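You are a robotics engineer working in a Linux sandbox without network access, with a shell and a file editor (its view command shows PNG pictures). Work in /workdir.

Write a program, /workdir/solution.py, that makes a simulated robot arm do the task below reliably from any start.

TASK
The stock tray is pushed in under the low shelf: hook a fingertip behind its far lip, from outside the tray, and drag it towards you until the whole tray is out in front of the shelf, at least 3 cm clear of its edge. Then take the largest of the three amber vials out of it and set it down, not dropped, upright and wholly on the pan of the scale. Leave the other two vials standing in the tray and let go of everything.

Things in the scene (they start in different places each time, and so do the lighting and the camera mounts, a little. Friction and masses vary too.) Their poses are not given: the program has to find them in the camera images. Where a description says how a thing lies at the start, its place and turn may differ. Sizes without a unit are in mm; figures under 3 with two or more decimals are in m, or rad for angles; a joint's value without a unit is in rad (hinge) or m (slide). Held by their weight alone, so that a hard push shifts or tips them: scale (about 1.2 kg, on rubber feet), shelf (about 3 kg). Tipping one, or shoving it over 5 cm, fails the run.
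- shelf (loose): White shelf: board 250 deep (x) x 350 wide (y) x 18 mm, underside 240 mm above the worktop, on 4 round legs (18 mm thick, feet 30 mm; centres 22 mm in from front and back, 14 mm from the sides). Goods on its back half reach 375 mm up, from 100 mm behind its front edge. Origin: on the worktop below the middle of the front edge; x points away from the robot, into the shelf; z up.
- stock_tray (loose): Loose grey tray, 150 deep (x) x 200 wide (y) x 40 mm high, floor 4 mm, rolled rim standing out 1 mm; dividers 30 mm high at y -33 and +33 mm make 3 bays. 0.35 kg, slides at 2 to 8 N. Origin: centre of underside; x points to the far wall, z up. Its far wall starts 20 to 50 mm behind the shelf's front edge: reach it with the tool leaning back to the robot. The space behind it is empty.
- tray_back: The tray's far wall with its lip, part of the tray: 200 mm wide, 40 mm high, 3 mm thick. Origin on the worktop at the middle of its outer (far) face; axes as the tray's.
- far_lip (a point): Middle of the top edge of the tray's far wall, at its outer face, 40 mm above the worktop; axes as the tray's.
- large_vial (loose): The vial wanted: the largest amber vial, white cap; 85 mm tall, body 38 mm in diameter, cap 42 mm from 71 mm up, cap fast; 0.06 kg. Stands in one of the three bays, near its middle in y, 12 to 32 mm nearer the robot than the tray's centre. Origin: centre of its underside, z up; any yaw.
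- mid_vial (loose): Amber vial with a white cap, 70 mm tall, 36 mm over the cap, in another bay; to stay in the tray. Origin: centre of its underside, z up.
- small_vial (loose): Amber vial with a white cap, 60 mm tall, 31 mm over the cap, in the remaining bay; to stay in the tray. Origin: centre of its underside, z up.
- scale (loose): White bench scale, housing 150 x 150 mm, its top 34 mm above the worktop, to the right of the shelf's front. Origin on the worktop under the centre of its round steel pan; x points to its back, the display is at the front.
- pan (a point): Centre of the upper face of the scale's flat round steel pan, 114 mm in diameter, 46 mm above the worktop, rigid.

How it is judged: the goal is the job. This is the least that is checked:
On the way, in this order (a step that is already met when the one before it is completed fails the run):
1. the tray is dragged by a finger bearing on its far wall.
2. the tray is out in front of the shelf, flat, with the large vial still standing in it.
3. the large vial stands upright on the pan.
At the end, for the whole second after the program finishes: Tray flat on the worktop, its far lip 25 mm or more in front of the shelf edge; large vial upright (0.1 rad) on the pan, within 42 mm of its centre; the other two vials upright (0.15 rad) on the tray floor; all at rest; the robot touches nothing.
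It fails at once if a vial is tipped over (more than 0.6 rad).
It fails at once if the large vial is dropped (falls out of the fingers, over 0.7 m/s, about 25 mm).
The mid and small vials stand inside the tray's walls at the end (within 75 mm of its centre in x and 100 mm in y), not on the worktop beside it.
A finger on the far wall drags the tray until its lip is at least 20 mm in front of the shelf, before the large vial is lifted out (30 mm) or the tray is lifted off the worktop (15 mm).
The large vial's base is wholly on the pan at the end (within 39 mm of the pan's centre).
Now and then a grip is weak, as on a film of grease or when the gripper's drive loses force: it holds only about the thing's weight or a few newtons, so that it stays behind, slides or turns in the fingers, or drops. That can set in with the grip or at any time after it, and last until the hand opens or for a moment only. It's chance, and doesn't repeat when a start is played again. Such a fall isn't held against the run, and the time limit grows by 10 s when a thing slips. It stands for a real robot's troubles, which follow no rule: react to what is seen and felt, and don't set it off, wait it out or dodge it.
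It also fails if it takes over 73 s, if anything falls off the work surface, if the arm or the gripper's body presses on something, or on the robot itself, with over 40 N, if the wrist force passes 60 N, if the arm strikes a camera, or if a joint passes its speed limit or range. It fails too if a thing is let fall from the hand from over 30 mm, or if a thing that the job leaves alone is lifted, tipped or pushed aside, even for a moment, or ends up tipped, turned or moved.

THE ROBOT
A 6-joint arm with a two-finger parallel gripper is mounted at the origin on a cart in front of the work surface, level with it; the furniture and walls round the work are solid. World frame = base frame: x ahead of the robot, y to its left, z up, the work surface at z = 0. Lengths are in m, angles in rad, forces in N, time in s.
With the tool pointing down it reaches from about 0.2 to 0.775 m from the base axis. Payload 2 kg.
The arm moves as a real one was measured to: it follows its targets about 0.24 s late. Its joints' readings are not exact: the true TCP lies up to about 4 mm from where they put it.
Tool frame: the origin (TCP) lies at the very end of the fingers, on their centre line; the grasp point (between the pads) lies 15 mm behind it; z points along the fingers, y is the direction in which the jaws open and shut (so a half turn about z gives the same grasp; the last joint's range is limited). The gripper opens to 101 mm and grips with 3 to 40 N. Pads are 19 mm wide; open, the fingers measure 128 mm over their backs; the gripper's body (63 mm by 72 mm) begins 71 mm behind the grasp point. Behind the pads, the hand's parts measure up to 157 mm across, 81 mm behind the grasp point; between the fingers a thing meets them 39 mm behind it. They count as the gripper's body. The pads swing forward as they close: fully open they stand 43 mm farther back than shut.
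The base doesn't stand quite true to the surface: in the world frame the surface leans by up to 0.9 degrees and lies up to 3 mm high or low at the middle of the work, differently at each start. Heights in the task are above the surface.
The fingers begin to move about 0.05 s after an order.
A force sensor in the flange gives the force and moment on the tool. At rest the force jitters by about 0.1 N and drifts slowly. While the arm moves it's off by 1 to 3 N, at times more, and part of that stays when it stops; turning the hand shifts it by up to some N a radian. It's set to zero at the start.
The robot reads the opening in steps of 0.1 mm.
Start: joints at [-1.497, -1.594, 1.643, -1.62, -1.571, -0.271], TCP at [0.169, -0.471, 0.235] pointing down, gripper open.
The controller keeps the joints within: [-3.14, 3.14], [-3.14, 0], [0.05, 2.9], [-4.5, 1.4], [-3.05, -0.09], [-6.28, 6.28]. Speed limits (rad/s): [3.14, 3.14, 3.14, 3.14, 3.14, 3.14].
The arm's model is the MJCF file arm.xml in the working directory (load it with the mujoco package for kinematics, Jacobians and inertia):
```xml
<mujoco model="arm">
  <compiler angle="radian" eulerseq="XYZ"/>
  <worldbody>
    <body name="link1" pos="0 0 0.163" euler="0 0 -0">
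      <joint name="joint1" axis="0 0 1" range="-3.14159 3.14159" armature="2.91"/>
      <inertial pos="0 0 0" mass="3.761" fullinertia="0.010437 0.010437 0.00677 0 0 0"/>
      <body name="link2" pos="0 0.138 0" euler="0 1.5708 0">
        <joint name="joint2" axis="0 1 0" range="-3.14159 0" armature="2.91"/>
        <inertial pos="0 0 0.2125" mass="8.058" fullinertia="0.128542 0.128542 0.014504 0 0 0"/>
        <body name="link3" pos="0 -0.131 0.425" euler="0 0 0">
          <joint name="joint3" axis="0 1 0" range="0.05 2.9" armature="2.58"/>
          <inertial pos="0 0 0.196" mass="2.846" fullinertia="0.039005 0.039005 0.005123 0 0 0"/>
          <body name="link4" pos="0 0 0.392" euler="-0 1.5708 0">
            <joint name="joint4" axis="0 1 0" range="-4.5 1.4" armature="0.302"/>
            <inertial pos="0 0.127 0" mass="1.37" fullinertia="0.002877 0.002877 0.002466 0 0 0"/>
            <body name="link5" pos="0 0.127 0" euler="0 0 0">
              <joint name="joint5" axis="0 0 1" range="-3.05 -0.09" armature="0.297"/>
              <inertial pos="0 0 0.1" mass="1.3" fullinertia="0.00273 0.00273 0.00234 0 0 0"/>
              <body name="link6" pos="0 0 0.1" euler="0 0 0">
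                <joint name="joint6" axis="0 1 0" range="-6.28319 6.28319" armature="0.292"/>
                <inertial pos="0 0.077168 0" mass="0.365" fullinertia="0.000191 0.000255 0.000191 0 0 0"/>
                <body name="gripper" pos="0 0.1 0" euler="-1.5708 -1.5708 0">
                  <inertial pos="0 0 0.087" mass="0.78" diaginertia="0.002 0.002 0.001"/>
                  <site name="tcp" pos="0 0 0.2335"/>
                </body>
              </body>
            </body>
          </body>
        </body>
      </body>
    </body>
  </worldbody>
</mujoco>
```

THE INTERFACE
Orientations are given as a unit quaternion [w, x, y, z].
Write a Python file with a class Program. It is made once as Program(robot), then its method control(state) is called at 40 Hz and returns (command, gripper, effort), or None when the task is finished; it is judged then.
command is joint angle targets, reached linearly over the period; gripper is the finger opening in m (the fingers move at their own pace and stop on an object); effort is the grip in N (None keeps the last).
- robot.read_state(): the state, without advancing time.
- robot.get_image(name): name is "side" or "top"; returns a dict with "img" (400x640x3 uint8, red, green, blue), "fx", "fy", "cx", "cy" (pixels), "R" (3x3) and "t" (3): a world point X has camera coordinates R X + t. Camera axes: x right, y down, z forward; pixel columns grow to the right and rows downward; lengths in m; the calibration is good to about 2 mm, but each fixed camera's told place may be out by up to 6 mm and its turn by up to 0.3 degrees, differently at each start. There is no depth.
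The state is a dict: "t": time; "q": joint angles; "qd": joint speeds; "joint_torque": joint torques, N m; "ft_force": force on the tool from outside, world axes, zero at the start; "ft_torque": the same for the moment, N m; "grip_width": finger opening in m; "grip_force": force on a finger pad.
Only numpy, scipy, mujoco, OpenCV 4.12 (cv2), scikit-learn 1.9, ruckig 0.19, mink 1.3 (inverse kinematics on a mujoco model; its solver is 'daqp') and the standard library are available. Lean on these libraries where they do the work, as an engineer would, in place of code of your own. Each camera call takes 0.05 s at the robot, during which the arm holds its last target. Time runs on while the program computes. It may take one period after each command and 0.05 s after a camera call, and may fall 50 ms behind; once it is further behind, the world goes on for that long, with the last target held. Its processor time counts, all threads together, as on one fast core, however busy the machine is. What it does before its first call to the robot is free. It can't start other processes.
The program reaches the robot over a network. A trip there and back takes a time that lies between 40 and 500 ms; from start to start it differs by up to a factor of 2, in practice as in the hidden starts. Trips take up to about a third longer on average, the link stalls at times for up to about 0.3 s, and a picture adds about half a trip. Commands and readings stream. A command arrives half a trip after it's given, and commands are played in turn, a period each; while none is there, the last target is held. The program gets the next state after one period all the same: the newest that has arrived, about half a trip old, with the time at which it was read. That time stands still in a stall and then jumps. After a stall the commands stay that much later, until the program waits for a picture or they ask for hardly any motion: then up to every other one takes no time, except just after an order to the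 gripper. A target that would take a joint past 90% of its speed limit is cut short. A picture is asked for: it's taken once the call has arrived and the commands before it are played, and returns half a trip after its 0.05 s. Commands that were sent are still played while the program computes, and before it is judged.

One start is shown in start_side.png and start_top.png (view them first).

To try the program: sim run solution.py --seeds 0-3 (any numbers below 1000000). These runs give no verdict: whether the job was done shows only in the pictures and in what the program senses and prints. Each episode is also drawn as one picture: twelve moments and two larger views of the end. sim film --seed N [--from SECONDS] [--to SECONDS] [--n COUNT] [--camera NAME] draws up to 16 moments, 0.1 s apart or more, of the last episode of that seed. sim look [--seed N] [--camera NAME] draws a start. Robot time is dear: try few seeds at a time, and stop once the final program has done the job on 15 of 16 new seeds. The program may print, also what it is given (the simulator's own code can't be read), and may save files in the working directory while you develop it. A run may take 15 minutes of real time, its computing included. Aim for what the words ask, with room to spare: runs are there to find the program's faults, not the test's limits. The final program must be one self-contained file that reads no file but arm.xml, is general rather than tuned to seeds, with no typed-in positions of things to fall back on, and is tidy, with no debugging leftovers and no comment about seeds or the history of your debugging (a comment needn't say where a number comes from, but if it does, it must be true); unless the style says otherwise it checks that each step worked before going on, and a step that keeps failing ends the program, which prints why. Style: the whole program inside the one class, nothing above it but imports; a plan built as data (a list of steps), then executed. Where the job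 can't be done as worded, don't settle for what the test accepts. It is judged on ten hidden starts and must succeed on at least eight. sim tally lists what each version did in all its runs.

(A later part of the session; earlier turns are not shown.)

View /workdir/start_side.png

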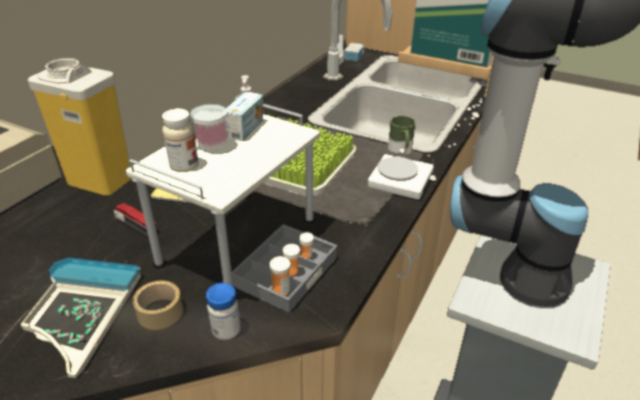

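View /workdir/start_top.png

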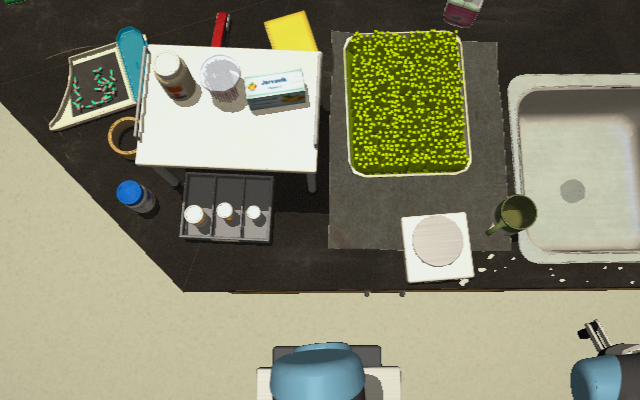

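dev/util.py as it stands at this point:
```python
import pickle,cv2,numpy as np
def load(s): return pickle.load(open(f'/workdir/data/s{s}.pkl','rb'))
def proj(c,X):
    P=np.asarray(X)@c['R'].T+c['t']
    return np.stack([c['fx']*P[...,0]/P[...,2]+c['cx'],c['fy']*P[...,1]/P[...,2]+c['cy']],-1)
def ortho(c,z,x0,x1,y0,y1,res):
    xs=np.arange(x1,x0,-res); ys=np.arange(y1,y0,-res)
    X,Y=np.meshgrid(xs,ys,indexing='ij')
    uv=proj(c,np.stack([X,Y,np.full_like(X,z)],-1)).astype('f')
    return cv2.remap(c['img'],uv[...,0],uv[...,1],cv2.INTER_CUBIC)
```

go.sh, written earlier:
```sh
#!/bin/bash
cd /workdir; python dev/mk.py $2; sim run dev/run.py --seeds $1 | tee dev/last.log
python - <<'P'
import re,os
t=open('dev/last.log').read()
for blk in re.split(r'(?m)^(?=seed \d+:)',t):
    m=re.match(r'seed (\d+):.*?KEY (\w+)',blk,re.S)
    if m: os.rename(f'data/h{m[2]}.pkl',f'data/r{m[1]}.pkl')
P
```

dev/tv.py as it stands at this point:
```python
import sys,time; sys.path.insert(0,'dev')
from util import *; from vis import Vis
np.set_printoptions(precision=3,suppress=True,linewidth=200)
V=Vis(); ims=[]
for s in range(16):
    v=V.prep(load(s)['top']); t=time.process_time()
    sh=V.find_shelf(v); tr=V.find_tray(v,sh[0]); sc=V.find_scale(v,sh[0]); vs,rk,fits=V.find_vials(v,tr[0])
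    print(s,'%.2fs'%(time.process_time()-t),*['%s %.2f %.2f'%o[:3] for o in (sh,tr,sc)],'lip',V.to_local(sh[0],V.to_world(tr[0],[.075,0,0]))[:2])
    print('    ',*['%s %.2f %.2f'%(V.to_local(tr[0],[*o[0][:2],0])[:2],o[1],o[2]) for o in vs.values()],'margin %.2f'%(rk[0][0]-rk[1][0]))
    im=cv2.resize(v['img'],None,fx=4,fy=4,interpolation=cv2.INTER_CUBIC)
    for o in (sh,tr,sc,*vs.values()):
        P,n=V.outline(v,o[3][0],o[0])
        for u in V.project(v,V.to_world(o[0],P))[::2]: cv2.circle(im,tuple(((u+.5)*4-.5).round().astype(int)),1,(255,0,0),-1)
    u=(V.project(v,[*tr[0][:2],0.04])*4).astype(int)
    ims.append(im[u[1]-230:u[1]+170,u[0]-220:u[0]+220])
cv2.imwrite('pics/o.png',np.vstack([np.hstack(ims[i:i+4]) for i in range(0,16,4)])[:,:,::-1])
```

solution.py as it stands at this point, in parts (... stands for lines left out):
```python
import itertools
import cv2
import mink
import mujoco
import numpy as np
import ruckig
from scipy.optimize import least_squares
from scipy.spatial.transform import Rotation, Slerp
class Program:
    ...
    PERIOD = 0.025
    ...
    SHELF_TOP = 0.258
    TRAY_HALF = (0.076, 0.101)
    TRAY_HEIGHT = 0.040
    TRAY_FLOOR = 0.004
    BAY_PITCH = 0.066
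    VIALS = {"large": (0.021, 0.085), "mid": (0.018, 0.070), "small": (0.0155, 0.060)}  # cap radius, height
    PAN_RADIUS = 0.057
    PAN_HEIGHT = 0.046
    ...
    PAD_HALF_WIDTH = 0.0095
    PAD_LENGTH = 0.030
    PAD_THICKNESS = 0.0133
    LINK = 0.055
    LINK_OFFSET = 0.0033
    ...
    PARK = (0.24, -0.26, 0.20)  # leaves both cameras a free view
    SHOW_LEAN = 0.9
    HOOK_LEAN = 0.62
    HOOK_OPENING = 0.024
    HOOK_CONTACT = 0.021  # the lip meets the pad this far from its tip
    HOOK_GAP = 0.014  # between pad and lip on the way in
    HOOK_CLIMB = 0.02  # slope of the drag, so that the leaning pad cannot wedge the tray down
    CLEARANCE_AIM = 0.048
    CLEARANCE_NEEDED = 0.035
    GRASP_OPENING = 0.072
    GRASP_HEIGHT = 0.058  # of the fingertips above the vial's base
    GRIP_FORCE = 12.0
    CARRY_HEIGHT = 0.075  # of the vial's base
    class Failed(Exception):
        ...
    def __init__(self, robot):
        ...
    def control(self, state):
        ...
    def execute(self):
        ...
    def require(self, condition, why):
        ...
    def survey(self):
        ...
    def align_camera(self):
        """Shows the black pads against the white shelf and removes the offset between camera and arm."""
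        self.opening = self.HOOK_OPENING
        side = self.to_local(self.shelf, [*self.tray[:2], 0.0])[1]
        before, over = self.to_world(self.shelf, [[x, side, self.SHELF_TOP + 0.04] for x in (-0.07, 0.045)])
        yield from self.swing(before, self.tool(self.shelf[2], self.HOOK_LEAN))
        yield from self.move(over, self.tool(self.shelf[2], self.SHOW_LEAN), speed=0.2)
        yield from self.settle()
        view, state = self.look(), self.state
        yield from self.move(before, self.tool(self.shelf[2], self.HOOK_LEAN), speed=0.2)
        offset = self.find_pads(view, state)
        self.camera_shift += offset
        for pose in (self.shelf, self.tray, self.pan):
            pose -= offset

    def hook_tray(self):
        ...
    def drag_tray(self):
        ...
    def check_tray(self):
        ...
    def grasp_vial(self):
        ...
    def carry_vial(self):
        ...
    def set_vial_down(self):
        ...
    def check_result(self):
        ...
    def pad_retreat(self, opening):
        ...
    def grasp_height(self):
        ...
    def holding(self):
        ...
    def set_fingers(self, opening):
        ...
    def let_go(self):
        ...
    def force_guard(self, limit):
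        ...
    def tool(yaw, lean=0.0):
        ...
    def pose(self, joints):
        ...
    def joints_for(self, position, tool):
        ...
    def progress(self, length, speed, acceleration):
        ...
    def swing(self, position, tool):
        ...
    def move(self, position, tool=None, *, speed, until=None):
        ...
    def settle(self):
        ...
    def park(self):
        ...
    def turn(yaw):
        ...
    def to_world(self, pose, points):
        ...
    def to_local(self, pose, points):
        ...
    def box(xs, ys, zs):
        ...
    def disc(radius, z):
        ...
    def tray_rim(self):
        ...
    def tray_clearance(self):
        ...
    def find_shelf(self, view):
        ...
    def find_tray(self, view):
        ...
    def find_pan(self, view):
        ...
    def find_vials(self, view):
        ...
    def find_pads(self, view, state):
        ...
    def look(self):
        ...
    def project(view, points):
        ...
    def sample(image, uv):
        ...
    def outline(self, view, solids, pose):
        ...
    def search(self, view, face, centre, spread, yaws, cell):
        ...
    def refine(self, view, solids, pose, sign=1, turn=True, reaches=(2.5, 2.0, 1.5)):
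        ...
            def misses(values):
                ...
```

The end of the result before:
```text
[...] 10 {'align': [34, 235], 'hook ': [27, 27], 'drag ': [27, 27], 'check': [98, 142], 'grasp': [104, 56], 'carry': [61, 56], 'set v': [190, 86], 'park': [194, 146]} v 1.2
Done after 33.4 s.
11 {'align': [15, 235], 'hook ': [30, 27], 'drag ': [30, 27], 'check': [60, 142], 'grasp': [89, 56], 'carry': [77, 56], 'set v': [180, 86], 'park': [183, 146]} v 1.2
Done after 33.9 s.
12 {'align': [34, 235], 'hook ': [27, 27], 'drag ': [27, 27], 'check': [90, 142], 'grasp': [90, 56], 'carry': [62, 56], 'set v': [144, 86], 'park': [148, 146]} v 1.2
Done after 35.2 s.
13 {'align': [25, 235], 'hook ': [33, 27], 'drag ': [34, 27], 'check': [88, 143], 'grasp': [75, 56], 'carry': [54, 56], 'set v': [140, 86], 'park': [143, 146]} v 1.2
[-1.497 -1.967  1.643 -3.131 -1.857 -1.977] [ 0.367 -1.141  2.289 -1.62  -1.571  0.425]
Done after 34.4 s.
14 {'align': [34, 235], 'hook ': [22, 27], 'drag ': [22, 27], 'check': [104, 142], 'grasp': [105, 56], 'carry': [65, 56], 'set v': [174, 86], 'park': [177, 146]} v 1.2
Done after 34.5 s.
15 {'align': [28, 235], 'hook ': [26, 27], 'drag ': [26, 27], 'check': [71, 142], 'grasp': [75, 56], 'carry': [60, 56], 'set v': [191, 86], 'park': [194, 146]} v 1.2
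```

```bash
cd /workdir; python - <<'E'
t=open('solution.py').read()
t=t.replace("[[x, side, self.SHELF_TOP + 0.04] for x in (-0.07, 0.045)]","[[-0.11, side, self.SHELF_TOP + 0.06], [0.045, side, self.SHELF_TOP + 0.04]]")
open('solution.py','w').write(t)
E
python dev/dry.py | grep align | cut -c1-50; dev/go.sh 0-3
```

```text
0 {'align': [34, 235], 'hook ': [22, 27], 'drag ':
1 {'align': [34, 235], 'hook ': [26, 27], 'drag ':
2 {'align': [34, 235], 'hook ': [25, 27], 'drag ':
3 {'align': [34, 235], 'hook ': [30, 27], 'drag ':
4 {'align': [34, 235], 'hook ': [25, 27], 'drag ':
5 {'align': [34, 235], 'hook ': [32, 27], 'drag ':
6 {'align': [34, 235], 'hook ': [21, 27], 'drag ':
7 {'align': [34, 235], 'hook ': [28, 27], 'drag ':
8 {'align': [34, 235], 'hook ': [29, 27], 'drag ':
9 {'align': [34, 235], 'hook ': [23, 27], 'drag ':
10 {'align': [34, 235], 'hook ': [27, 27], 'drag '
11 {'align': [34, 235], 'hook ': [30, 27], 'drag '
12 {'align': [34, 235], 'hook ': [27, 27], 'drag '
13 {'align': [34, 235], 'hook ': [33, 27], 'drag '
14 {'align': [34, 235], 'hook ': [22, 27], 'drag '
15 {'align': [34, 235], 'hook ': [26, 27], 'drag '
seed 0: ran (42.0 s, 0.75 s of it while the program computed)
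  peaks (forces smoothed over 0.04 s; joint_speed as a share of its limit): {'wrist_N': 28.34, 'joint_speed': 0.38}
  printed:
    Done after 40.4 s.
    KEY ddf1c033 shift [3.3 0.5 0. ] clear 49.1 seen [0.74, 0.87, 0.97, 0.9, 0.65, 0.91, 1.0, 0.97, 1.0]
seed 1: ran (41.93 s, 0.77 s of it while the program computed)
  peaks (forces smoothed over 0.04 s; joint_speed as a share of its limit): {'wrist_N': 27.52, 'joint_speed': 0.38}
  printed:
    Done after 40.3 s.
    KEY 05713492 shift [-6.   6.1  0. ] clear 45.7 seen [0.75, 0.91, 0.91, 0.85, 0.68, 1.0, 1.0, 1.0, 1.0]
seed 2: ran (44.54 s, 0.71 s of it while the program computed)
  peaks (forces smoothed over 0.04 s; joint_speed as a share of its limit): {'wrist_N': 27.99, 'joint_speed': 0.38}
  printed:
    Done after 42.8 s.
    KEY a3409107 shift [4.  2.1 0. ] clear 48.0 seen [0.76, 0.87, 0.95, 0.67, 0.6, 0.9, 1.0, 0.94, 1.0]
seed 3: ran (41.08 s, 0.72 s of it while the program computed)
  peaks (forces smoothed over 0.04 s; joint_speed as a share of its limit): {'wrist_N': 4.33, 'joint_speed': 0.38}
  printed:
    Done after 39.5 s.
    KEY 878ac174 shift [-1.5 -3.3  0. ] clear 37.0 seen [0.73, 0.92, 0.92, 0.83, 0.74, 0.67, 0.78, 0.91, 0.91]
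seed 0 drawn, picture: /workdir/pics/film_24_0.png
seed 1 drawn, picture: /workdir/pics/film_24_1.png
seed 2 drawn, picture: /workdir/pics/film_24_2.png
seed 3 drawn, picture: /workdir/pics/film_24_3.png
4 run
```

View /workdir/pics/film_24_0.png

```bash
cd /workdir; python -c "import matplotlib" ; cat > dev/tr.py <<'E'
import sys; sys.path[:0]=['.','dev']
from util import *; from solution import Program
np.set_printoptions(precision=1,suppress=True,linewidth=200)
p=Program(None)
d=pickle.load(open(f'data/r{sys.argv[1]}.pkl','rb')); names=sys.argv[2].split(','); k=int(sys.argv[3])
for n,st,q,w in d['log'][::k]:
    if any(n.startswith(a) for a in names): print(n[:5],'%.2f'%st['t'],p.pose(q)[0]*1000,p.pose(st['q'])[0]*1000,st['ft_force'],'w %.1f f %.1f'%(st['grip_width']*1000,st['grip_force']))
E
python dev/tr.py 0 drag,grasp,carry,set 8; python dev/tr.py 3 drag,set 12
```

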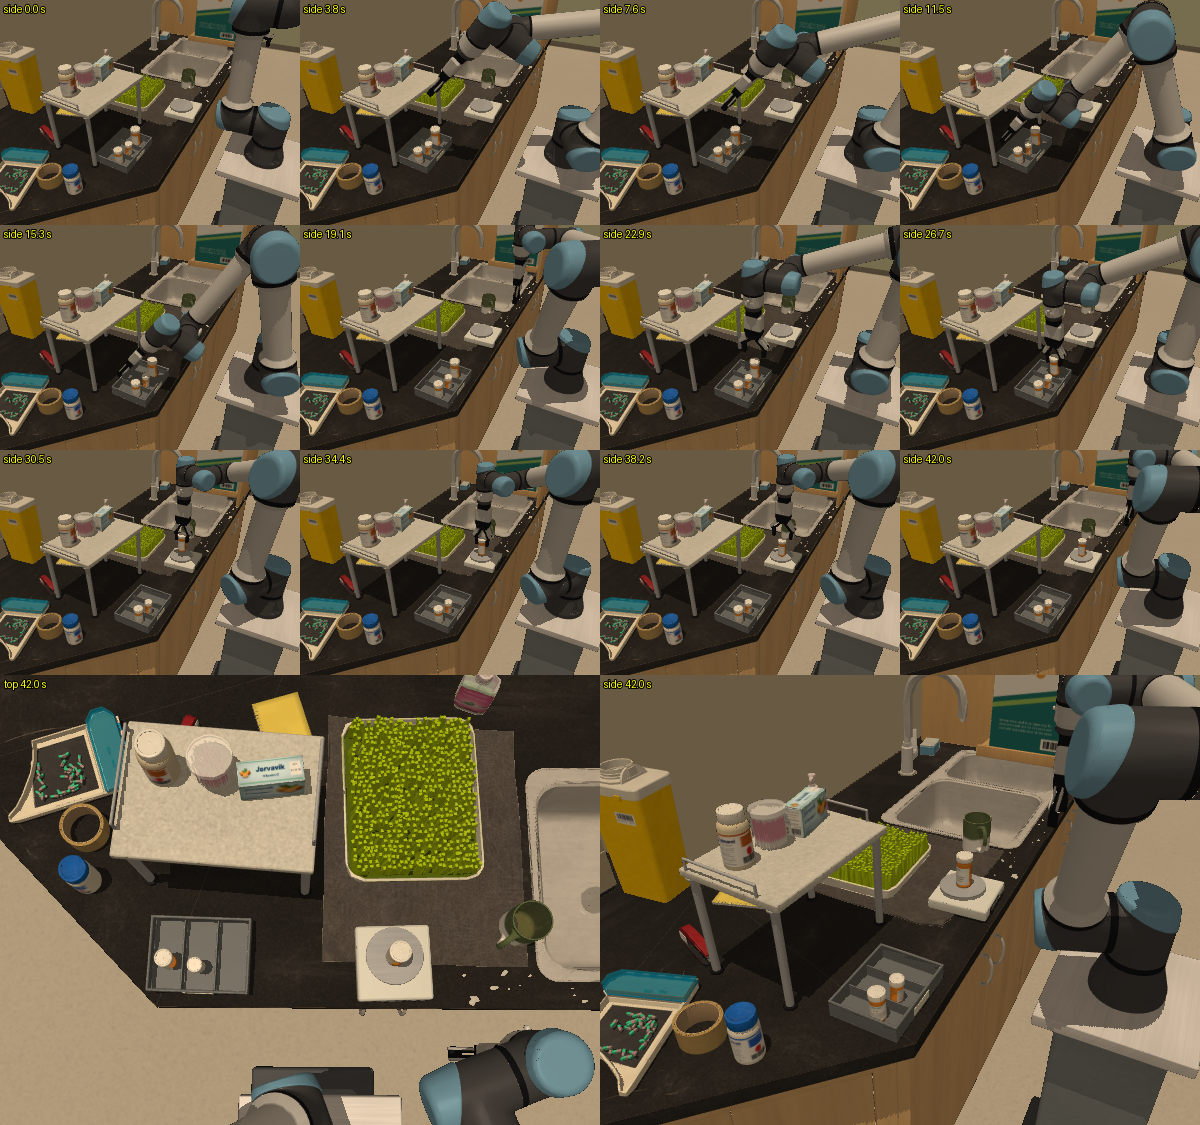

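```text
drag  11.81 [630.4 229.4  26.7] [628.4 229.5  30. ] [-5.3 -2.8 -3.5] w 23.9 f 0.0
drag  12.01 [625.  229.9  26.9] [630.  229.4  27.5] [-4.9 -3.2 -4. ] w 23.9 f 0.0
drag  12.22 [619.1 230.4  27. ] [627.5 229.6  26.8] [-5.5 -2.6 -3.7] w 23.9 f 0.0
drag  12.41 [613.1 230.9  27.1] [622.6 230.1  26.9] [-6.2 -2.4 -3.8] w 23.9 f 0.0
drag  12.61 [607.1 231.4  27.2] [616.9 230.6  27.1] [-3.4 -2.4 -3.7] w 23.9 f 0.5
drag  12.82 [601.1 232.   27.3] [610.7 231.1  27.3] [-3.4 -2.6 -4. ] w 23.9 f 0.5
drag  13.01 [595.2 232.5  27.5] [605.  231.6  27.4] [-2.9 -3.4 -3.4] w 23.9 f 0.5
drag  13.21 [589.2 233.   27.6] [599.  232.1  27.5] [-3.6 -3.3 -3.7] w 23.9 f 0.5
drag  13.41 [583.2 233.6  27.7] [593.1 232.6  27.6] [-4.6 -2.7 -3.7] w 23.9 f 0.5
drag  13.61 [577.2 234.1  27.8] [587.1 233.2  27.7] [-3.6 -2.9 -3.7] w 23.9 f 0.5
drag  13.81 [571.3 234.6  27.9] [581.1 233.7  27.8] [-4.  -2.9 -3.5] w 23.9 f 0.5
drag  14.01 [565.3 235.1  28.1] [575.1 234.2  28. ] [-4.1 -2.4 -3.5] w 23.9 f 0.5
drag  14.21 [559.3 235.7  28.2] [569.2 234.8  28.1] [-3.7 -2.8 -3.5] w 23.9 f 0.5
drag  14.41 [553.3 236.2  28.3] [563.2 235.3  28.2] [-3.5 -3.4 -3.6] w 23.9 f 0.5
drag  14.61 [547.4 236.7  28.4] [557.2 235.8  28.3] [-3.7 -3.5 -3.8] w 23.9 f 0.5
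drag  14.81 [541.4 237.2  28.5] [551.2 236.3  28.4] [-3.3 -2.7 -3.3] w 23.9 f 0.5
drag  15.02 [535.4 237.8  28.7] [545.  236.9  28.6] [-4.  -3.  -4.1] w 23.9 f 0.5
drag  15.21 [529.4 238.3  28.8] [539.3 237.4  28.7] [-4.2 -3.4 -3.2] w 23.9 f 0.5
drag  15.40 [523.6 238.8  28.9] [533.6 237.9  28.8] [-4.  -3.2 -4.1] w 23.9 f 0.5
drag  15.61 [522.9 238.9  28.9] [527.4 238.5  28.9] [-3.4 -3.1 -3.8] w 23.9 f 0.5
drag  15.81 [529.3 238.3  28.9] [524.  238.8  29. ] [-3.6 -2.8 -4. ] w 23.9 f 0.5
drag  16.01 [530.4 238.2  29.1] [526.2 238.6  28.9] [-5.7 -2.  -3.1] w 23.9 f 0.0
drag  16.22 [523.9 238.4  38.4] [529.4 238.3  29. ] [-5.7 -2.6 -3.4] w 23.9 f 0.0
drag  16.40 [505.9 239.1  63.6] [527.6 238.3  32.6] [-6.1 -3.2 -4.1] w 23.9 f 0.0
drag  16.61 [482.7 239.9  96.1] [517.7 238.7  47.2] [-5.2 -2.3 -4.1] w 23.9 f 0.0
drag  16.82 [461.5 240.7 125.8] [502.1 239.4  69.5] [-5.  -2.7 -3.7] w 23.9 f 0.0
drag  17.01 [450.6 241.1 141. ] [482.2 240.4  98.1] [-5.3 -3.9 -2.9] w 23.9 f 0.0
grasp 20.42 [ 245.8 -256.6  199.2] [ 240. -260.  200.] [-6.7 -2.4  0.5] w 31.2 f 0.0
grasp 20.62 [ 272.4 -238.7  195.6] [ 242.6 -258.5  199.6] [-6.9 -2.9 -0.3] w 56.6 f 0.0
grasp 20.81 [ 318.  -198.5  188.4] [ 257.6 -249.1  197.6] [-9.4 -4.5  0.1] w 71.9 f 0.0
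grasp 21.01 [ 369.2 -130.4  178. ] [ 292.1 -223.2  192.6] [-9.  -4.4 -0.7] w 71.9 f 0.0
grasp 21.21 [405.7 -46.6 166.4] [ 340.4 -172.8  184.3] [-7.2 -6.9  1.1] w 71.9 f 0.0
grasp 21.42 [422.   46.4 154.1] [386.8 -96.9 173.3] [-7.2 -6.7  0.6] w 71.9 f 0.0
grasp 21.61 [419.3 122.3 144. ] [414.2 -13.2 162. ] [-7.1 -8.5 -0.6] w 71.9 f 0.0
grasp 21.82 [411.5 165.7 138. ] [422.6  75.7 150.2] [-4.7 -9.2 -0. ] w 71.9 f 0.0
grasp 22.02 [408.8 176.8 136.4] [417.2 136.9 142. ] [ -5.1 -10.3  -0.8] w 71.9 f 0.0
grasp 22.15 [408.8 176.8 133. ] [412.7 160.2 138.8] [ -5.3 -10.5  -0.7] w 71.9 f 0.0
grasp 22.41 [408.8 176.8 113.3] [409.3 174.7 136.6] [ -4.5 -11.2  -0.2] w 71.9 f 0.0
grasp 22.61 [408.8 176.8  92. ] [408.9 176.4 134.8] [ -5.6 -11.8   0.3] w 71.9 f 0.0
grasp 22.82 [408.8 176.8  86.4] [409.  176.8 121.9] [ -4.7 -10.4   0.1] w 71.9 f 0.0
grasp 23.01 [408.8 176.8  86.4] [409.  176.8 102.9] [ -5.9 -11.4   0.3] w 71.9 f 0.0
grasp 23.21 [408.8 176.8  86.4] [408.8 176.8  90.6] [ -5.6 -10.7  -0.2] w 71.9 f 0.0
grasp 23.42 [408.8 176.8  86.4] [408.7 176.8  87.2] [ -5.2 -11.2  -0.2] w 71.9 f 0.0
grasp 23.61 [408.8 176.8  85.8] [408.7 176.8  86.6] [ -5.  -11.5  -0.2] w 71.9 f 0.0
grasp 23.81 [408.8 176.8  80. ] [408.8 176.8  86.3] [ -5.1 -11.6   0.1] w 71.9 f 0.0
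grasp 24.01 [408.8 176.8  74. ] [408.8 176.8  83.4] [ -5.4 -11.7  -0.3] w 71.9 f 0.0
grasp 24.06 [408.8 176.8  68. ] [408.8 176.8  82.4] [ -4.8 -11.8  -1.2] w 71.9 f 0.0
grasp 24.41 [408.8 176.8  62. ] [408.7 176.8  75.1] [ -4.8 -12.    0.5] w 71.9 f 0.0
grasp 24.62 [408.8 176.8  56.7] [408.8 176.8  71.6] [ -4.8 -10.8   0.3] w 71.9 f 0.0
grasp 24.81 [408.8 176.8  56.4] [408.8 176.8  66.4] [ -5.7 -11.    0. ] w 71.9 f 0.0
grasp 25.01 [408.8 176.8  56.4] [408.8 176.8  60.6] [ -5.  -12.1  -0.2] w 71.9 f 0.0
grasp 25.21 [408.8 176.8  56.4] [408.7 176.8  57.4] [ -5.  -11.3  -0.3] w 71.9 f 0.0
grasp 25.42 [408.8 176.8  56.4] [408.7 176.8  56.6] [ -4.7 -11.5  -0.3] w 71.9 f 0.0
grasp 25.62 [408.8 176.8  56.4] [408.8 176.8  56.5] [ -4.6 -11.7  -0.6] w 56.4 f 0.0
grasp 25.82 [408.8 176.8  56.4] [408.9 176.8  56.6] [ -5.7 -11.8   3.2] w 40.2 f 11.9
grasp 26.01 [408.8 176.8  56.4] [408.9 176.8  56.6] [ -5.4 -12.    3. ] w 40.2 f 11.8
carry 26.21 [408.8 176.8  58.7] [408.9 176.8  56.6] [ -5.5 -11.9   3.2] w 40.2 f 11.8
carry 26.41 [408.8 176.8  76.5] [408.7 176.8  57.2] [ -5.4 -12.   -0.9] w 40.2 f 11.7
carry 26.62 [408.8 176.8 100.5] [408.7 176.8  67.2] [ -5.5 -11.8  -2.1] w 40.2 f 11.7
carry 26.81 [408.8 176.8 121.9] [408.9 176.8  86.3] [ -5.2 -12.   -1.4] w 40.2 f 11.7
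carry 26.92 [408.8 176.8 127.4] [409.  176.8  98.6] [ -5.  -11.4  -1.6] w 40.2 f 11.7
carry 27.22 [408.9 173.3 127.4] [409.  176.8 122.1] [ -5. -11.  -1.] w 40.2 f 11.7
carry 27.41 [409.6 153.7 127.4] [408.8 176.7 125.9] [ -4.5 -11.6  -0.8] w 40.2 f 11.7
carry 27.62 [410.5 129.7 127.4] [408.9 173.  127.1] [ -5.3 -10.3  -0.9] w 40.2 f 11.7
carry 27.81 [411.4 105.8 127.4] [409.5 158.3 127.3] [ -5.1 -11.2  -0.4] w 40.2 f 11.7
carry 28.01 [412.3  81.8 127.4] [410.5 136.3 127.4] [ -5. -11.  -1.] w 40.2 f 11.7
carry 28.21 [413.1  57.8 127.4] [411.4 112.7 127.5] [ -5.5 -10.6  -1. ] w 40.2 f 11.7
carry 28.42 [414.   33.8 127.4] [412.3  87.9 127.4] [ -5.9 -11.3  -0.4] w 40.2 f 11.7
carry 28.42 [414.9   9.8 127.4] [412.3  87.9 127.4] [ -5.9 -11.3  -0.4] w 40.2 f 11.7
carry 28.81 [415.8 -14.2 127.4] [413.8  44.5 127.4] [ -5.3 -10.8  -1. ] w 40.2 f 11.7
carry 29.01 [416.7 -38.1 127.4] [414.4  26.9 127.4] [ -4.5 -11.   -0.2] w 40.2 f 11.7
carry 29.21 [417.6 -62.1 127.4] [415.3   4.6 127.4] [ -5.3 -12.2  -1.1] w 40.2 f 11.7
carry 29.41 [418.5 -86.1 127.4] [416.3 -19.  127.4] [ -4.9 -12.   -0.7] w 40.2 f 11.7
carry 29.61 [ 419.3 -110.1  127.4] [417.2 -43.  127.4] [ -4.8 -10.6  -2.2] w 40.2 f 11.7
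carry 29.81 [ 420.2 -133.7  127.4] [418.  -66.9 127.4] [ -5.  -10.1  -0.9] w 40.2 f 11.7
carry 30.01 [ 420.7 -145.6  127.4] [418.9 -90.9 127.4] [ -4.3 -11.2  -1.4] w 40.2 f 11.7
set v 30.15 [ 420.7 -146.   127.4] [ 419.5 -107.9  127.4] [ -5.3 -11.3  -0.4] w 40.2 f 11.7
set v 30.42 [ 420.7 -146.   127.4] [ 420.5 -135.6  127.4] [ -4.3 -12.3  -0.8] w 40.2 f 11.7
set v 30.62 [ 420.7 -146.   127.4] [ 420.6 -143.7  127.4] [ -4.8 -11.5  -0.4] w 40.2 f 11.7
set v 30.82 [ 420.7 -146.   127.4] [ 420.6 -145.5  127.4] [ -5.  -11.3  -0.2] w 40.2 f 11.7
set v 31.01 [ 420.7 -146.   126. ] [ 420.6 -145.9  127.4] [ -4.8 -11.3  -0.2] w 40.2 f 11.7
set v 31.21 [ 420.7 -146.   124.4] [ 420.7 -145.9  126.8] [ -5.  -11.4  -0.3] w 40.2 f 11.7
set v 31.41 [ 420.7 -146.   122.8] [ 420.6 -145.9  125.4] [ -4.6 -11.3  -0.3] w 40.2 f 11.7
set v 31.61 [ 420.7 -146.   121.2] [ 420.6 -145.9  123.8] [ -5.  -11.4  -0.4] w 40.2 f 11.7
set v 31.81 [ 420.7 -146.   119.6] [ 420.6 -145.9  122.2] [ -5.1 -11.4   0.1] w 40.2 f 11.7
set v 32.02 [ 420.7 -146.   118. ] [ 420.6 -145.9  120.6] [ -4.5 -11.4  -0.2] w 40.2 f 11.7
set v 32.21 [ 420.7 -146.   116.4] [ 420.6 -145.9  119.8] [ -4.7 -11.6  -0.2] w 40.2 f 11.7
set v 32.41 [ 420.7 -146.   114.8] [ 420.6 -145.9  118.5] [ -4.8 -10.7  -0.3] w 40.2 f 11.7
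set v 32.61 [ 420.7 -146.   113.2] [ 420.6 -145.9  116.9] [ -5.  -12.2  -0.5] w 40.2 f 11.7
set v 32.82 [ 420.7 -146.   111.6] [ 420.6 -145.9  115.3] [ -5.3 -11.8   0.1] w 40.2 f 11.7
set v 33.01 [ 420.7 -146.   110. ] [ 420.6 -145.9  113.8] [ -5.9 -11.7   0.1] w 40.2 f 11.7
set v 33.21 [ 420.7 -146.   108.4] [ 420.6 -145.9  112.2] [ -4.8 -11.2  -0. ] w 40.2 f 11.7
set v 33.41 [ 420.7 -146.   106.8] [ 420.6 -145.9  110.6] [ -4.4 -11.4  -0.4] w 40.2 f 11.7
set v 33.61 [ 420.7 -146.   105.2] [ 420.6 -145.9  109. ] [ -4.7 -11.5  -0.6] w 40.2 f 11.7
set v 33.82 [ 420.7 -146.   103.6] [ 420.7 -145.9  107.3] [ -4.6 -11.4  -0.4] w 40.2 f 11.7
set v 34.01 [ 420.7 -146.   102. ] [ 420.6 -145.9  105.8] [ -4.9 -12.   -0.5] w 40.2 f 11.7
set v 34.21 [ 420.7 -146.   100.4] [ 420.6 -145.9  104.2] [ -5.1 -11.6  -0.5] w 40.2 f 11.7
set v 34.42 [ 420.7 -146.    98.8] [ 420.6 -145.9  102.5] [ -4.7 -12.2  -0.5] w 40.2 f 11.7
set v 34.61 [ 420.7 -146.    97.2] [ 420.6 -145.9  100.9] [ -4.9 -11.7  -0.2] w 40.2 f 11.7
set v 34.81 [ 420.7 -146.    95.6] [ 420.6 -145.9   99.4] [ -4.4 -11.6   0. ] w 40.2 f 11.7
set v 35.01 [ 420.7 -146.    94. ] [ 420.6 -145.9   97.8] [ -4.5 -11.5  -0.9] w 40.2 f 11.7
set v 35.21 [ 420.7 -146.    92.8] [ 420.7 -146.    96.3] [ -5.8 -10.8   5.6] w 40.2 f 12.1
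set v 35.42 [ 420.7 -146.    92.8] [ 421.4 -146.6   95.8] [ -9.4 -10.   24.2] w 40.2 f 13.4
set v 35.60 [ 420.7 -146.    92.8] [ 421.7 -146.9   95. ] [ -9.7 -10.3  27.8] w 40.2 f 13.2
set v 35.81 [ 420.7 -146.    92.8] [ 421.7 -146.9   94.6] [ -9.3 -10.1  27.8] w 40.2 f 12.8
set v 36.01 [ 420.7 -146.    92.8] [ 421.7 -146.9   94.6] [ -9.6 -10.2  27.8] w 40.2 f 12.8
set v 36.21 [ 420.7 -146.    92.8] [ 421.7 -146.9   94.6] [ -9.6 -10.6  28. ] w 40.2 f 12.8
set v 36.42 [ 420.7 -146.    92.8] [ 421.7 -146.9   94.6] [ -9.7 -10.1  27.9] w 40.2 f 12.8
set v 36.62 [ 420.7 -146.    92.8] [ 421.7 -146.9   94.6] [ -9.7 -10.2  28.2] w 40.2 f 12.8
set v 36.81 [ 420.7 -146.    92.8] [ 421.7 -146.9   94.5] [ -9.5 -10.5  28. ] w 40.2 f 12.8
set v 37.01 [ 420.7 -146.    92.8] [ 420.7 -146.    92.8] [ -4.3 -11.3   0. ] w 64.2 f 0.0
set v 37.22 [ 420.7 -146.    92.8] [ 420.7 -146.    92.8] [ -4.4 -11.5  -0.1] w 71.9 f 0.0
set v 37.42 [ 420.7 -146.    92.8] [ 420.7 -146.    92.8] [ -4.6 -11.3   0. ] w 71.9 f 0.0
set v 37.61 [ 420.7 -146.    99.7] [ 420.7 -146.    92.8] [ -4.6 -11.7  -0.2] w 71.9 f 0.0
set v 37.81 [ 420.7 -146.   124.3] [ 420.6 -145.9   95.5] [ -5.2 -11.2  -0.2] w 71.9 f 0.0
set v 38.01 [ 420.7 -146.   147.5] [ 420.7 -146.   110.5] [ -5.3 -11.2  -0.2] w 71.9 f 0.0
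set v 38.22 [ 420.7 -146.   152.8] [ 421.  -146.2  134.4] [ -4.5 -12.4   0.3] w 71.9 f 0.0
drag  11.62 [573.  199.2  26.7] [569.3 199.4  32. ] [-1.7 -0.2 -0.9] w 23.9 f 0.0
drag  11.92 [565.8 199.1  26.9] [572.1 199.2  27.5] [-1.1  0.  -1.5] w 23.9 f 0.0
drag  12.22 [556.8 199.   27.1] [566.5 199.1  26.9] [-1.7 -0.2 -1.3] w 23.9 f 0.0
drag  12.52 [547.8 198.9  27.2] [558.  199.   27.1] [ 0.3  0.1 -1.9] w 23.9 f 0.6
drag  12.82 [538.8 198.8  27.4] [549.  198.9  27.3] [-0.4  0.2 -1.2] w 23.9 f 0.5
drag  13.12 [529.9 198.8  27.6] [540.  198.8  27.5] [-0.2 -0.3 -1.5] w 23.9 f 0.5
drag  13.42 [520.9 198.7  27.8] [531.  198.8  27.7] [ 0.1 -0.3 -1.7] w 23.9 f 0.5
drag  13.72 [511.9 198.6  28. ] [522.  198.7  27.9] [ 0.1 -0.3 -1.7] w 23.9 f 0.5
drag  14.02 [502.9 198.5  28.1] [513.  198.6  28.1] [ 0.5  0.3 -1.1] w 23.9 f 0.5
drag  14.32 [493.9 198.4  28.3] [504.  198.5  28.2] [ 0.2 -0.3 -1.6] w 23.9 f 0.5
drag  14.62 [484.9 198.4  28.5] [495.  198.4  28.4] [-0.2 -0.3 -1.8] w 23.9 f 0.5
drag  14.92 [475.9 198.3  28.7] [486.  198.4  28.6] [-0.2 -0.6 -1.8] w 23.9 f 0.5
drag  15.22 [474.5 198.3  28.7] [477.2 198.3  28.8] [ 0.1 -0.5 -0.8] w 23.9 f 0.5
drag  15.51 [481.2 198.3  28.7] [475.9 198.3  28.7] [-0.8 -0.1 -1.5] w 23.9 f 0.0
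drag  15.82 [472.8 198.8  40.5] [480.3 198.3  29. ] [-0.5 -0.2 -1. ] w 23.9 f 0.0
drag  16.12 [442.1 200.4  83.7] [471.1 198.9  42.8] [-2.1 -0.3 -1.6] w 23.9 f 0.0
drag  16.42 [410.2 202.1 128.4] [443.3 200.8  83.4] [-2.8 -0.6 -0.5] w 23.9 f 0.0
drag  16.71 [400.  202.7 142.7] [414.3 202.4 124.2] [-1.1 -1.1 -0.4] w 23.9 f 0.0
set v 30.89 [ 436.5 -176.6  127.4] [ 435.2 -165.8  127.4] [-1.7 -2.1 -0.9] w 40.2 f 7.4
set v 31.19 [ 436.5 -176.6  127.4] [ 436.3 -175.6  127.4] [-1.9 -1.6 -1.4] w 40.2 f 7.4
set v 31.49 [ 436.5 -176.6  125.8] [ 436.5 -176.5  127.3] [-2.  -1.4 -1.5] w 40.2 f 7.4
set v 31.79 [ 436.5 -176.6  123.4] [ 436.5 -176.6  125.8] [-2.3 -2.  -1.2] w 40.2 f 7.4
set v 32.09 [ 436.5 -176.6  121. ] [ 436.5 -176.6  123.5] [-2.1 -1.7 -1.6] w 40.2 f 7.4
set v 32.39 [ 436.5 -176.6  118.6] [ 436.5 -176.6  121.1] [-2.8 -2.1 -1.7] w 40.2 f 7.4
set v 32.69 [ 436.5 -176.6  116.2] [ 436.5 -176.6  118.7] [-2.3 -2.2 -1.1] w 40.2 f 7.4
set v 32.99 [ 436.5 -176.6  113.8] [ 436.5 -176.6  116.3] [-1.9 -1.9 -0.9] w 40.2 f 7.4
set v 33.29 [ 436.5 -176.6  111.4] [ 436.5 -176.6  113.9] [-1.9 -1.3 -1.1] w 40.2 f 7.4
set v 33.59 [ 436.5 -176.6  109. ] [ 436.5 -176.6  111.5] [-2.  -1.9 -1.5] w 40.2 f 7.4
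set v 33.89 [ 436.5 -176.6  106.6] [ 436.5 -176.6  109.1] [-2.5 -1.5 -1.7] w 40.2 f 7.4
set v 34.19 [ 436.5 -176.6  104.2] [ 436.5 -176.6  106.7] [-1.6 -1.5 -1.2] w 40.2 f 7.4
set v 34.49 [ 436.5 -176.6  101.8] [ 436.5 -176.6  104.3] [-1.8 -1.4 -1.7] w 40.2 f 7.4
set v 34.79 [ 436.5 -176.6   99.4] [ 436.5 -176.6  101.9] [-1.6 -1.3 -1.4] w 40.2 f 7.4
set v 35.09 [ 436.5 -176.6   97. ] [ 436.5 -176.6   99.6] [-2.4 -1.9  0.1] w 40.2 f 7.5
set v 35.39 [ 436.5 -176.6   94.6] [ 436.5 -176.6   97.2] [-2.5 -1.6  0.8] w 40.2 f 7.9
set v 35.69 [ 436.5 -176.6   94. ] [ 436.5 -176.6   94.9] [-1.9 -1.9  1. ] w 40.2 f 7.5
set v 35.99 [ 436.5 -176.6   94. ] [ 436.5 -176.6   94.1] [-1.7 -2.2 -0.1] w 46.3 f 0.0
set v 36.29 [ 436.5 -176.6   94. ] [ 436.5 -176.6   94. ] [-2.1 -2.1 -0.2] w 71.9 f 0.0
set v 36.59 [ 436.5 -176.6   94.3] [ 436.5 -176.6   94. ] [-1.8 -1.8 -0.3] w 71.9 f 0.0
set v 36.89 [ 436.5 -176.6  118.3] [ 436.4 -176.6   95.4] [-1.7 -2.2 -0.4] w 71.9 f 0.0
set v 37.19 [ 436.5 -176.6  151.6] [ 436.6 -176.7  118.3] [-2.2 -1.3 -1.6] w 71.9 f 0.0
Traceback (most recent call last):
  File "<string>", line 1, in <module>
    import matplotlib
ModuleNotFoundError: No module named 'matplotlib'
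```

```bash
cd /workdir; python dev/tr.py 3 grasp,carry 3 | tail -62 | cut -c1-120; cat > dev/sheet.py <<'E'
import sys; sys.path[:0]=['.','dev']
from util import *
rows=[]
for s in sys.argv[1:]:
    d=pickle.load(open(f'data/r{s}.pkl','rb')); ims=[]
    tops=[p for p in d['pics'] if p[0]=='top']
    for n,cur,st,v,sh in tops[1:]:
        im=cv2.resize(v['img'][90:330,130:500],None,fx=1.5,fy=1.5,interpolation=cv2.INTER_CUBIC); cv2.putText(im,f'{s} {cur} {st["t"]:.1f}',(5,20),0,.6,(255,0,0),2); ims.append(im)
    rows+=ims
while len(rows)%3: rows.append(rows[0]*0)
cv2.imwrite('pics/o.png',np.vstack([np.hstack(rows[i:i+3]) for i in range(0,len(rows),3)])[:,:,::-1])
E
python dev/sheet.py 0 1 2 3
```

View /workdir/pics/o.png

```text
carry 26.16 [360.9 200.1 127.4] [361.3 200.1 111.8] [-1.4 -1.7 -1.1] w 40.2 f 7.4
carry 26.24 [361.2 200.1 127.4] [361.3 200.1 118.3] [-3.2 -1.5 -1.3] w 40.2 f 7.4
carry 26.32 [363.2 200.  127.4] [361.2 200.1 122.2] [-1.5 -1.9 -1.6] w 40.2 f 7.4
carry 26.39 [367.9 199.7 127.4] [361.1 200.1 124.5] [-1.8 -2.2 -1.4] w 40.2 f 7.4
carry 26.47 [375.2 199.4 127.4] [361.4 200.  125.8] [-2.1 -1.2 -1.1] w 40.2 f 7.4
carry 26.54 [384.  198.9 127.4] [362.7 200.  126.5] [-2.1 -1.2 -1.8] w 40.2 f 7.4
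carry 26.62 [392.6 198.5 127.4] [365.6 199.9 127. ] [-1.9 -1.6 -1.1] w 40.2 f 7.4
carry 26.69 [399.5 198.1 127.4] [370.5 199.6 127.3] [-2.4 -1.7 -1.8] w 40.2 f 7.4
carry 26.77 [403.5 197.9 127.4] [376.9 199.3 127.4] [-2.3 -2.1 -1.6] w 40.2 f 7.4
carry 26.84 [405.  197.9 127.4] [384.1 199.  127.5] [-2.3 -1.8 -1.2] w 40.2 f 7.4
carry 26.92 [405.1 197.9 127.4] [390.9 198.6 127.5] [-1.7 -1.6 -1.7] w 40.2 f 7.4
carry 26.99 [405.1 197.6 127.4] [396.3 198.3 127.5] [-1.1 -1.7 -1.5] w 40.2 f 7.4
carry 27.07 [405.  195.6 127.4] [400.  198.1 127.4] [-1.8 -2.4 -1.6] w 40.2 f 7.4
carry 27.14 [404.8 190.9 127.4] [402.2 198.  127.4] [-1.9 -2.1 -1.9] w 40.2 f 7.4
carry 27.22 [404.4 183.6 127.4] [403.5 197.6 127.4] [-2.  -2.2 -1.9] w 40.2 f 7.4
carry 27.29 [404.  174.8 127.4] [404.2 196.2 127.4] [-2.6 -1.7 -1.8] w 40.2 f 7.4
carry 27.37 [403.5 165.8 127.4] [404.4 193.2 127.4] [-2.  -1.6 -1.2] w 40.2 f 7.4
carry 27.44 [403.1 156.8 127.4] [404.3 188.3 127.3] [-2.6 -1.2 -2.3] w 40.2 f 7.4
carry 27.52 [402.6 147.8 127.4] [404.3 181.7 127.4] [-2.8 -1.3 -2.6] w 40.2 f 7.4
carry 27.59 [402.2 138.8 127.4] [404.  174.2 127.4] [-1.5 -2.  -2.4] w 40.2 f 7.4
carry 27.67 [401.7 129.8 127.4] [403.7 165.9 127.4] [-2.2 -2.5 -1.3] w 40.2 f 7.4
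carry 27.74 [401.3 120.8 127.4] [403.3 157.3 127.4] [-1.5 -1.3 -1.8] w 40.2 f 7.4
carry 27.82 [400.8 111.9 127.4] [402.9 148.6 127.5] [-2.1 -2.5 -0.8] w 40.2 f 7.4
carry 27.89 [400.4 103.9 127.4] [402.5 139.7 127.5] [-1.9 -1.8 -1.5] w 40.2 f 7.4
carry 27.97 [400.1  98.3 127.4] [402.  130.8 127.5] [-1.5 -2.1 -1.5] w 40.2 f 7.4
carry 28.04 [400.   95.5 127.4] [401.6 122.  127.5] [-2.6 -1.1 -1.4] w 40.2 f 7.4
carry 28.12 [400.   94.8 127.4] [401.2 113.8 127.4] [-2.  -2.5 -1.5] w 40.2 f 7.4
carry 28.18 [400.   94.7 127.4] [400.9 107.6 127.5] [-1.1 -2.6 -1.6] w 40.2 f 7.4
carry 28.27 [400.1  93.5 127.4] [400.5 102.  127.4] [-2.3 -2.1 -1.6] w 40.2 f 7.4
carry 28.34 [400.6  89.8 127.4] [400.3  98.8 127.4] [-2.  -1.6 -1. ] w 40.2 f 7.4
carry 28.42 [401.5  83.3 127.4] [400.2  96.8 127.4] [-1.6 -1.3 -1.3] w 40.2 f 7.4
carry 28.49 [402.6  74.9 127.4] [400.2  94.9 127.4] [-2.1 -0.9 -1.6] w 40.2 f 7.4
carry 28.57 [403.8  66.  127.4] [400.5  92.  127.4] [-1.6 -1.  -1.8] w 40.2 f 7.4
carry 28.63 [405.   57.  127.4] [401.   88.1 127.4] [-2.4 -1.1 -2. ] w 40.2 f 7.4
carry 28.72 [406.2  48.1 127.4] [401.9  81.4 127.4] [-2.6 -1.1 -1.8] w 40.2 f 7.4
carry 28.79 [407.4  39.2 127.4] [402.9  74.1 127.4] [-1.8 -1.3 -0.9] w 40.2 f 7.4
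carry 28.87 [408.6  30.3 127.4] [404.   66.1 127.4] [-2.4 -1.1 -1.8] w 40.2 f 7.4
carry 28.94 [409.8  21.4 127.4] [405.2  57.6 127.4] [-2.2 -2.  -1.9] w 40.2 f 7.4
carry 29.02 [411.   12.4 127.4] [406.4  49.  127.4] [-1.3 -1.5 -1.4] w 40.2 f 7.4
carry 29.09 [412.2   3.5 127.4] [407.6  40.2 127.4] [-2.3 -1.8 -1.3] w 40.2 f 7.4
carry 29.17 [413.4  -5.4 127.4] [408.8  31.4 127.4] [-1.5 -1.1 -1.6] w 40.2 f 7.4
carry 29.24 [414.6 -14.3 127.4] [410.   22.5 127.4] [-2.5 -1.4 -1.1] w 40.2 f 7.4
carry 29.32 [415.8 -23.2 127.4] [411.2  13.6 127.4] [-2.8 -1.6 -0.5] w 40.2 f 7.4
carry 29.39 [417.  -32.2 127.4] [412.4   4.7 127.4] [-2.  -1.6 -0. ] w 40.2 f 7.4
carry 29.47 [418.2 -41.1 127.4] [413.6  -4.2 127.4] [-2.2 -1.3 -1.8] w 40.2 f 7.4
carry 29.54 [419.4 -50.  127.4] [414.8 -13.1 127.4] [-2.3 -2.1 -1.4] w 40.2 f 7.4
carry 29.62 [420.6 -58.9 127.4] [416.  -22.  127.4] [-2.1 -0.8 -1.3] w 40.2 f 7.4
carry 29.68 [421.8 -67.8 127.4] [417.  -29.9 127.4] [-1.6 -1.5 -1.2] w 40.2 f 7.4
carry 29.77 [423.  -76.8 127.4] [418.4 -39.8 127.4] [-2.1 -1.1 -1.9] w 40.2 f 7.4
carry 29.84 [424.3 -85.7 127.4] [419.5 -48.2 127.4] [-2.2 -1.6 -1.4] w 40.2 f 7.4
carry 29.92 [425.5 -94.6 127.4] [420.5 -56.  127.4] [-0.6 -2.1 -1. ] w 40.2 f 7.4
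carry 29.99 [ 426.7 -103.5  127.4] [421.6 -64.  127.4] [-2.  -1.7 -0.8] w 40.2 f 7.4
carry 30.07 [ 427.9 -112.4  127.4] [422.7 -72.3 127.4] [-2.6 -1.9 -1.1] w 40.2 f 7.4
carry 30.14 [ 429.1 -121.4  127.4] [423.9 -80.9 127.4] [-2.1 -1.5 -1.4] w 40.2 f 7.4
carry 30.22 [ 430.3 -130.3  127.4] [425.  -89.6 127.4] [-2.  -1.6 -1.5] w 40.2 f 7.4
carry 30.29 [ 431.5 -139.2  127.4] [426.2 -98.4 127.4] [-2.8 -2.2 -2.3] w 40.2 f 7.4
carry 30.37 [ 432.7 -148.1  127.4] [ 427.4 -107.3  127.4] [-1.9 -1.9 -1.3] w 40.2 f 7.4
carry 30.44 [ 433.9 -157.   127.4] [ 428.6 -116.2  127.5] [-1.6 -2.1 -1.1] w 40.2 f 7.4
carry 30.52 [ 435.  -165.4  127.4] [ 429.8 -125.   127.5] [-2.5 -1.  -2.1] w 40.2 f 7.4
carry 30.59 [ 435.8 -171.8  127.4] [ 431.  -134.   127.5] [-2.  -2.1 -1.4] w 40.2 f 7.4
carry 30.67 [ 436.3 -175.4  127.4] [ 432.2 -142.9  127.5] [-1.7 -2.1 -0.7] w 40.2 f 7.4
carry 30.74 [ 436.5 -176.5  127.4] [ 433.4 -151.6  127.5] [-1.6 -1.6 -1. ] w 40.2 f 7.4
```

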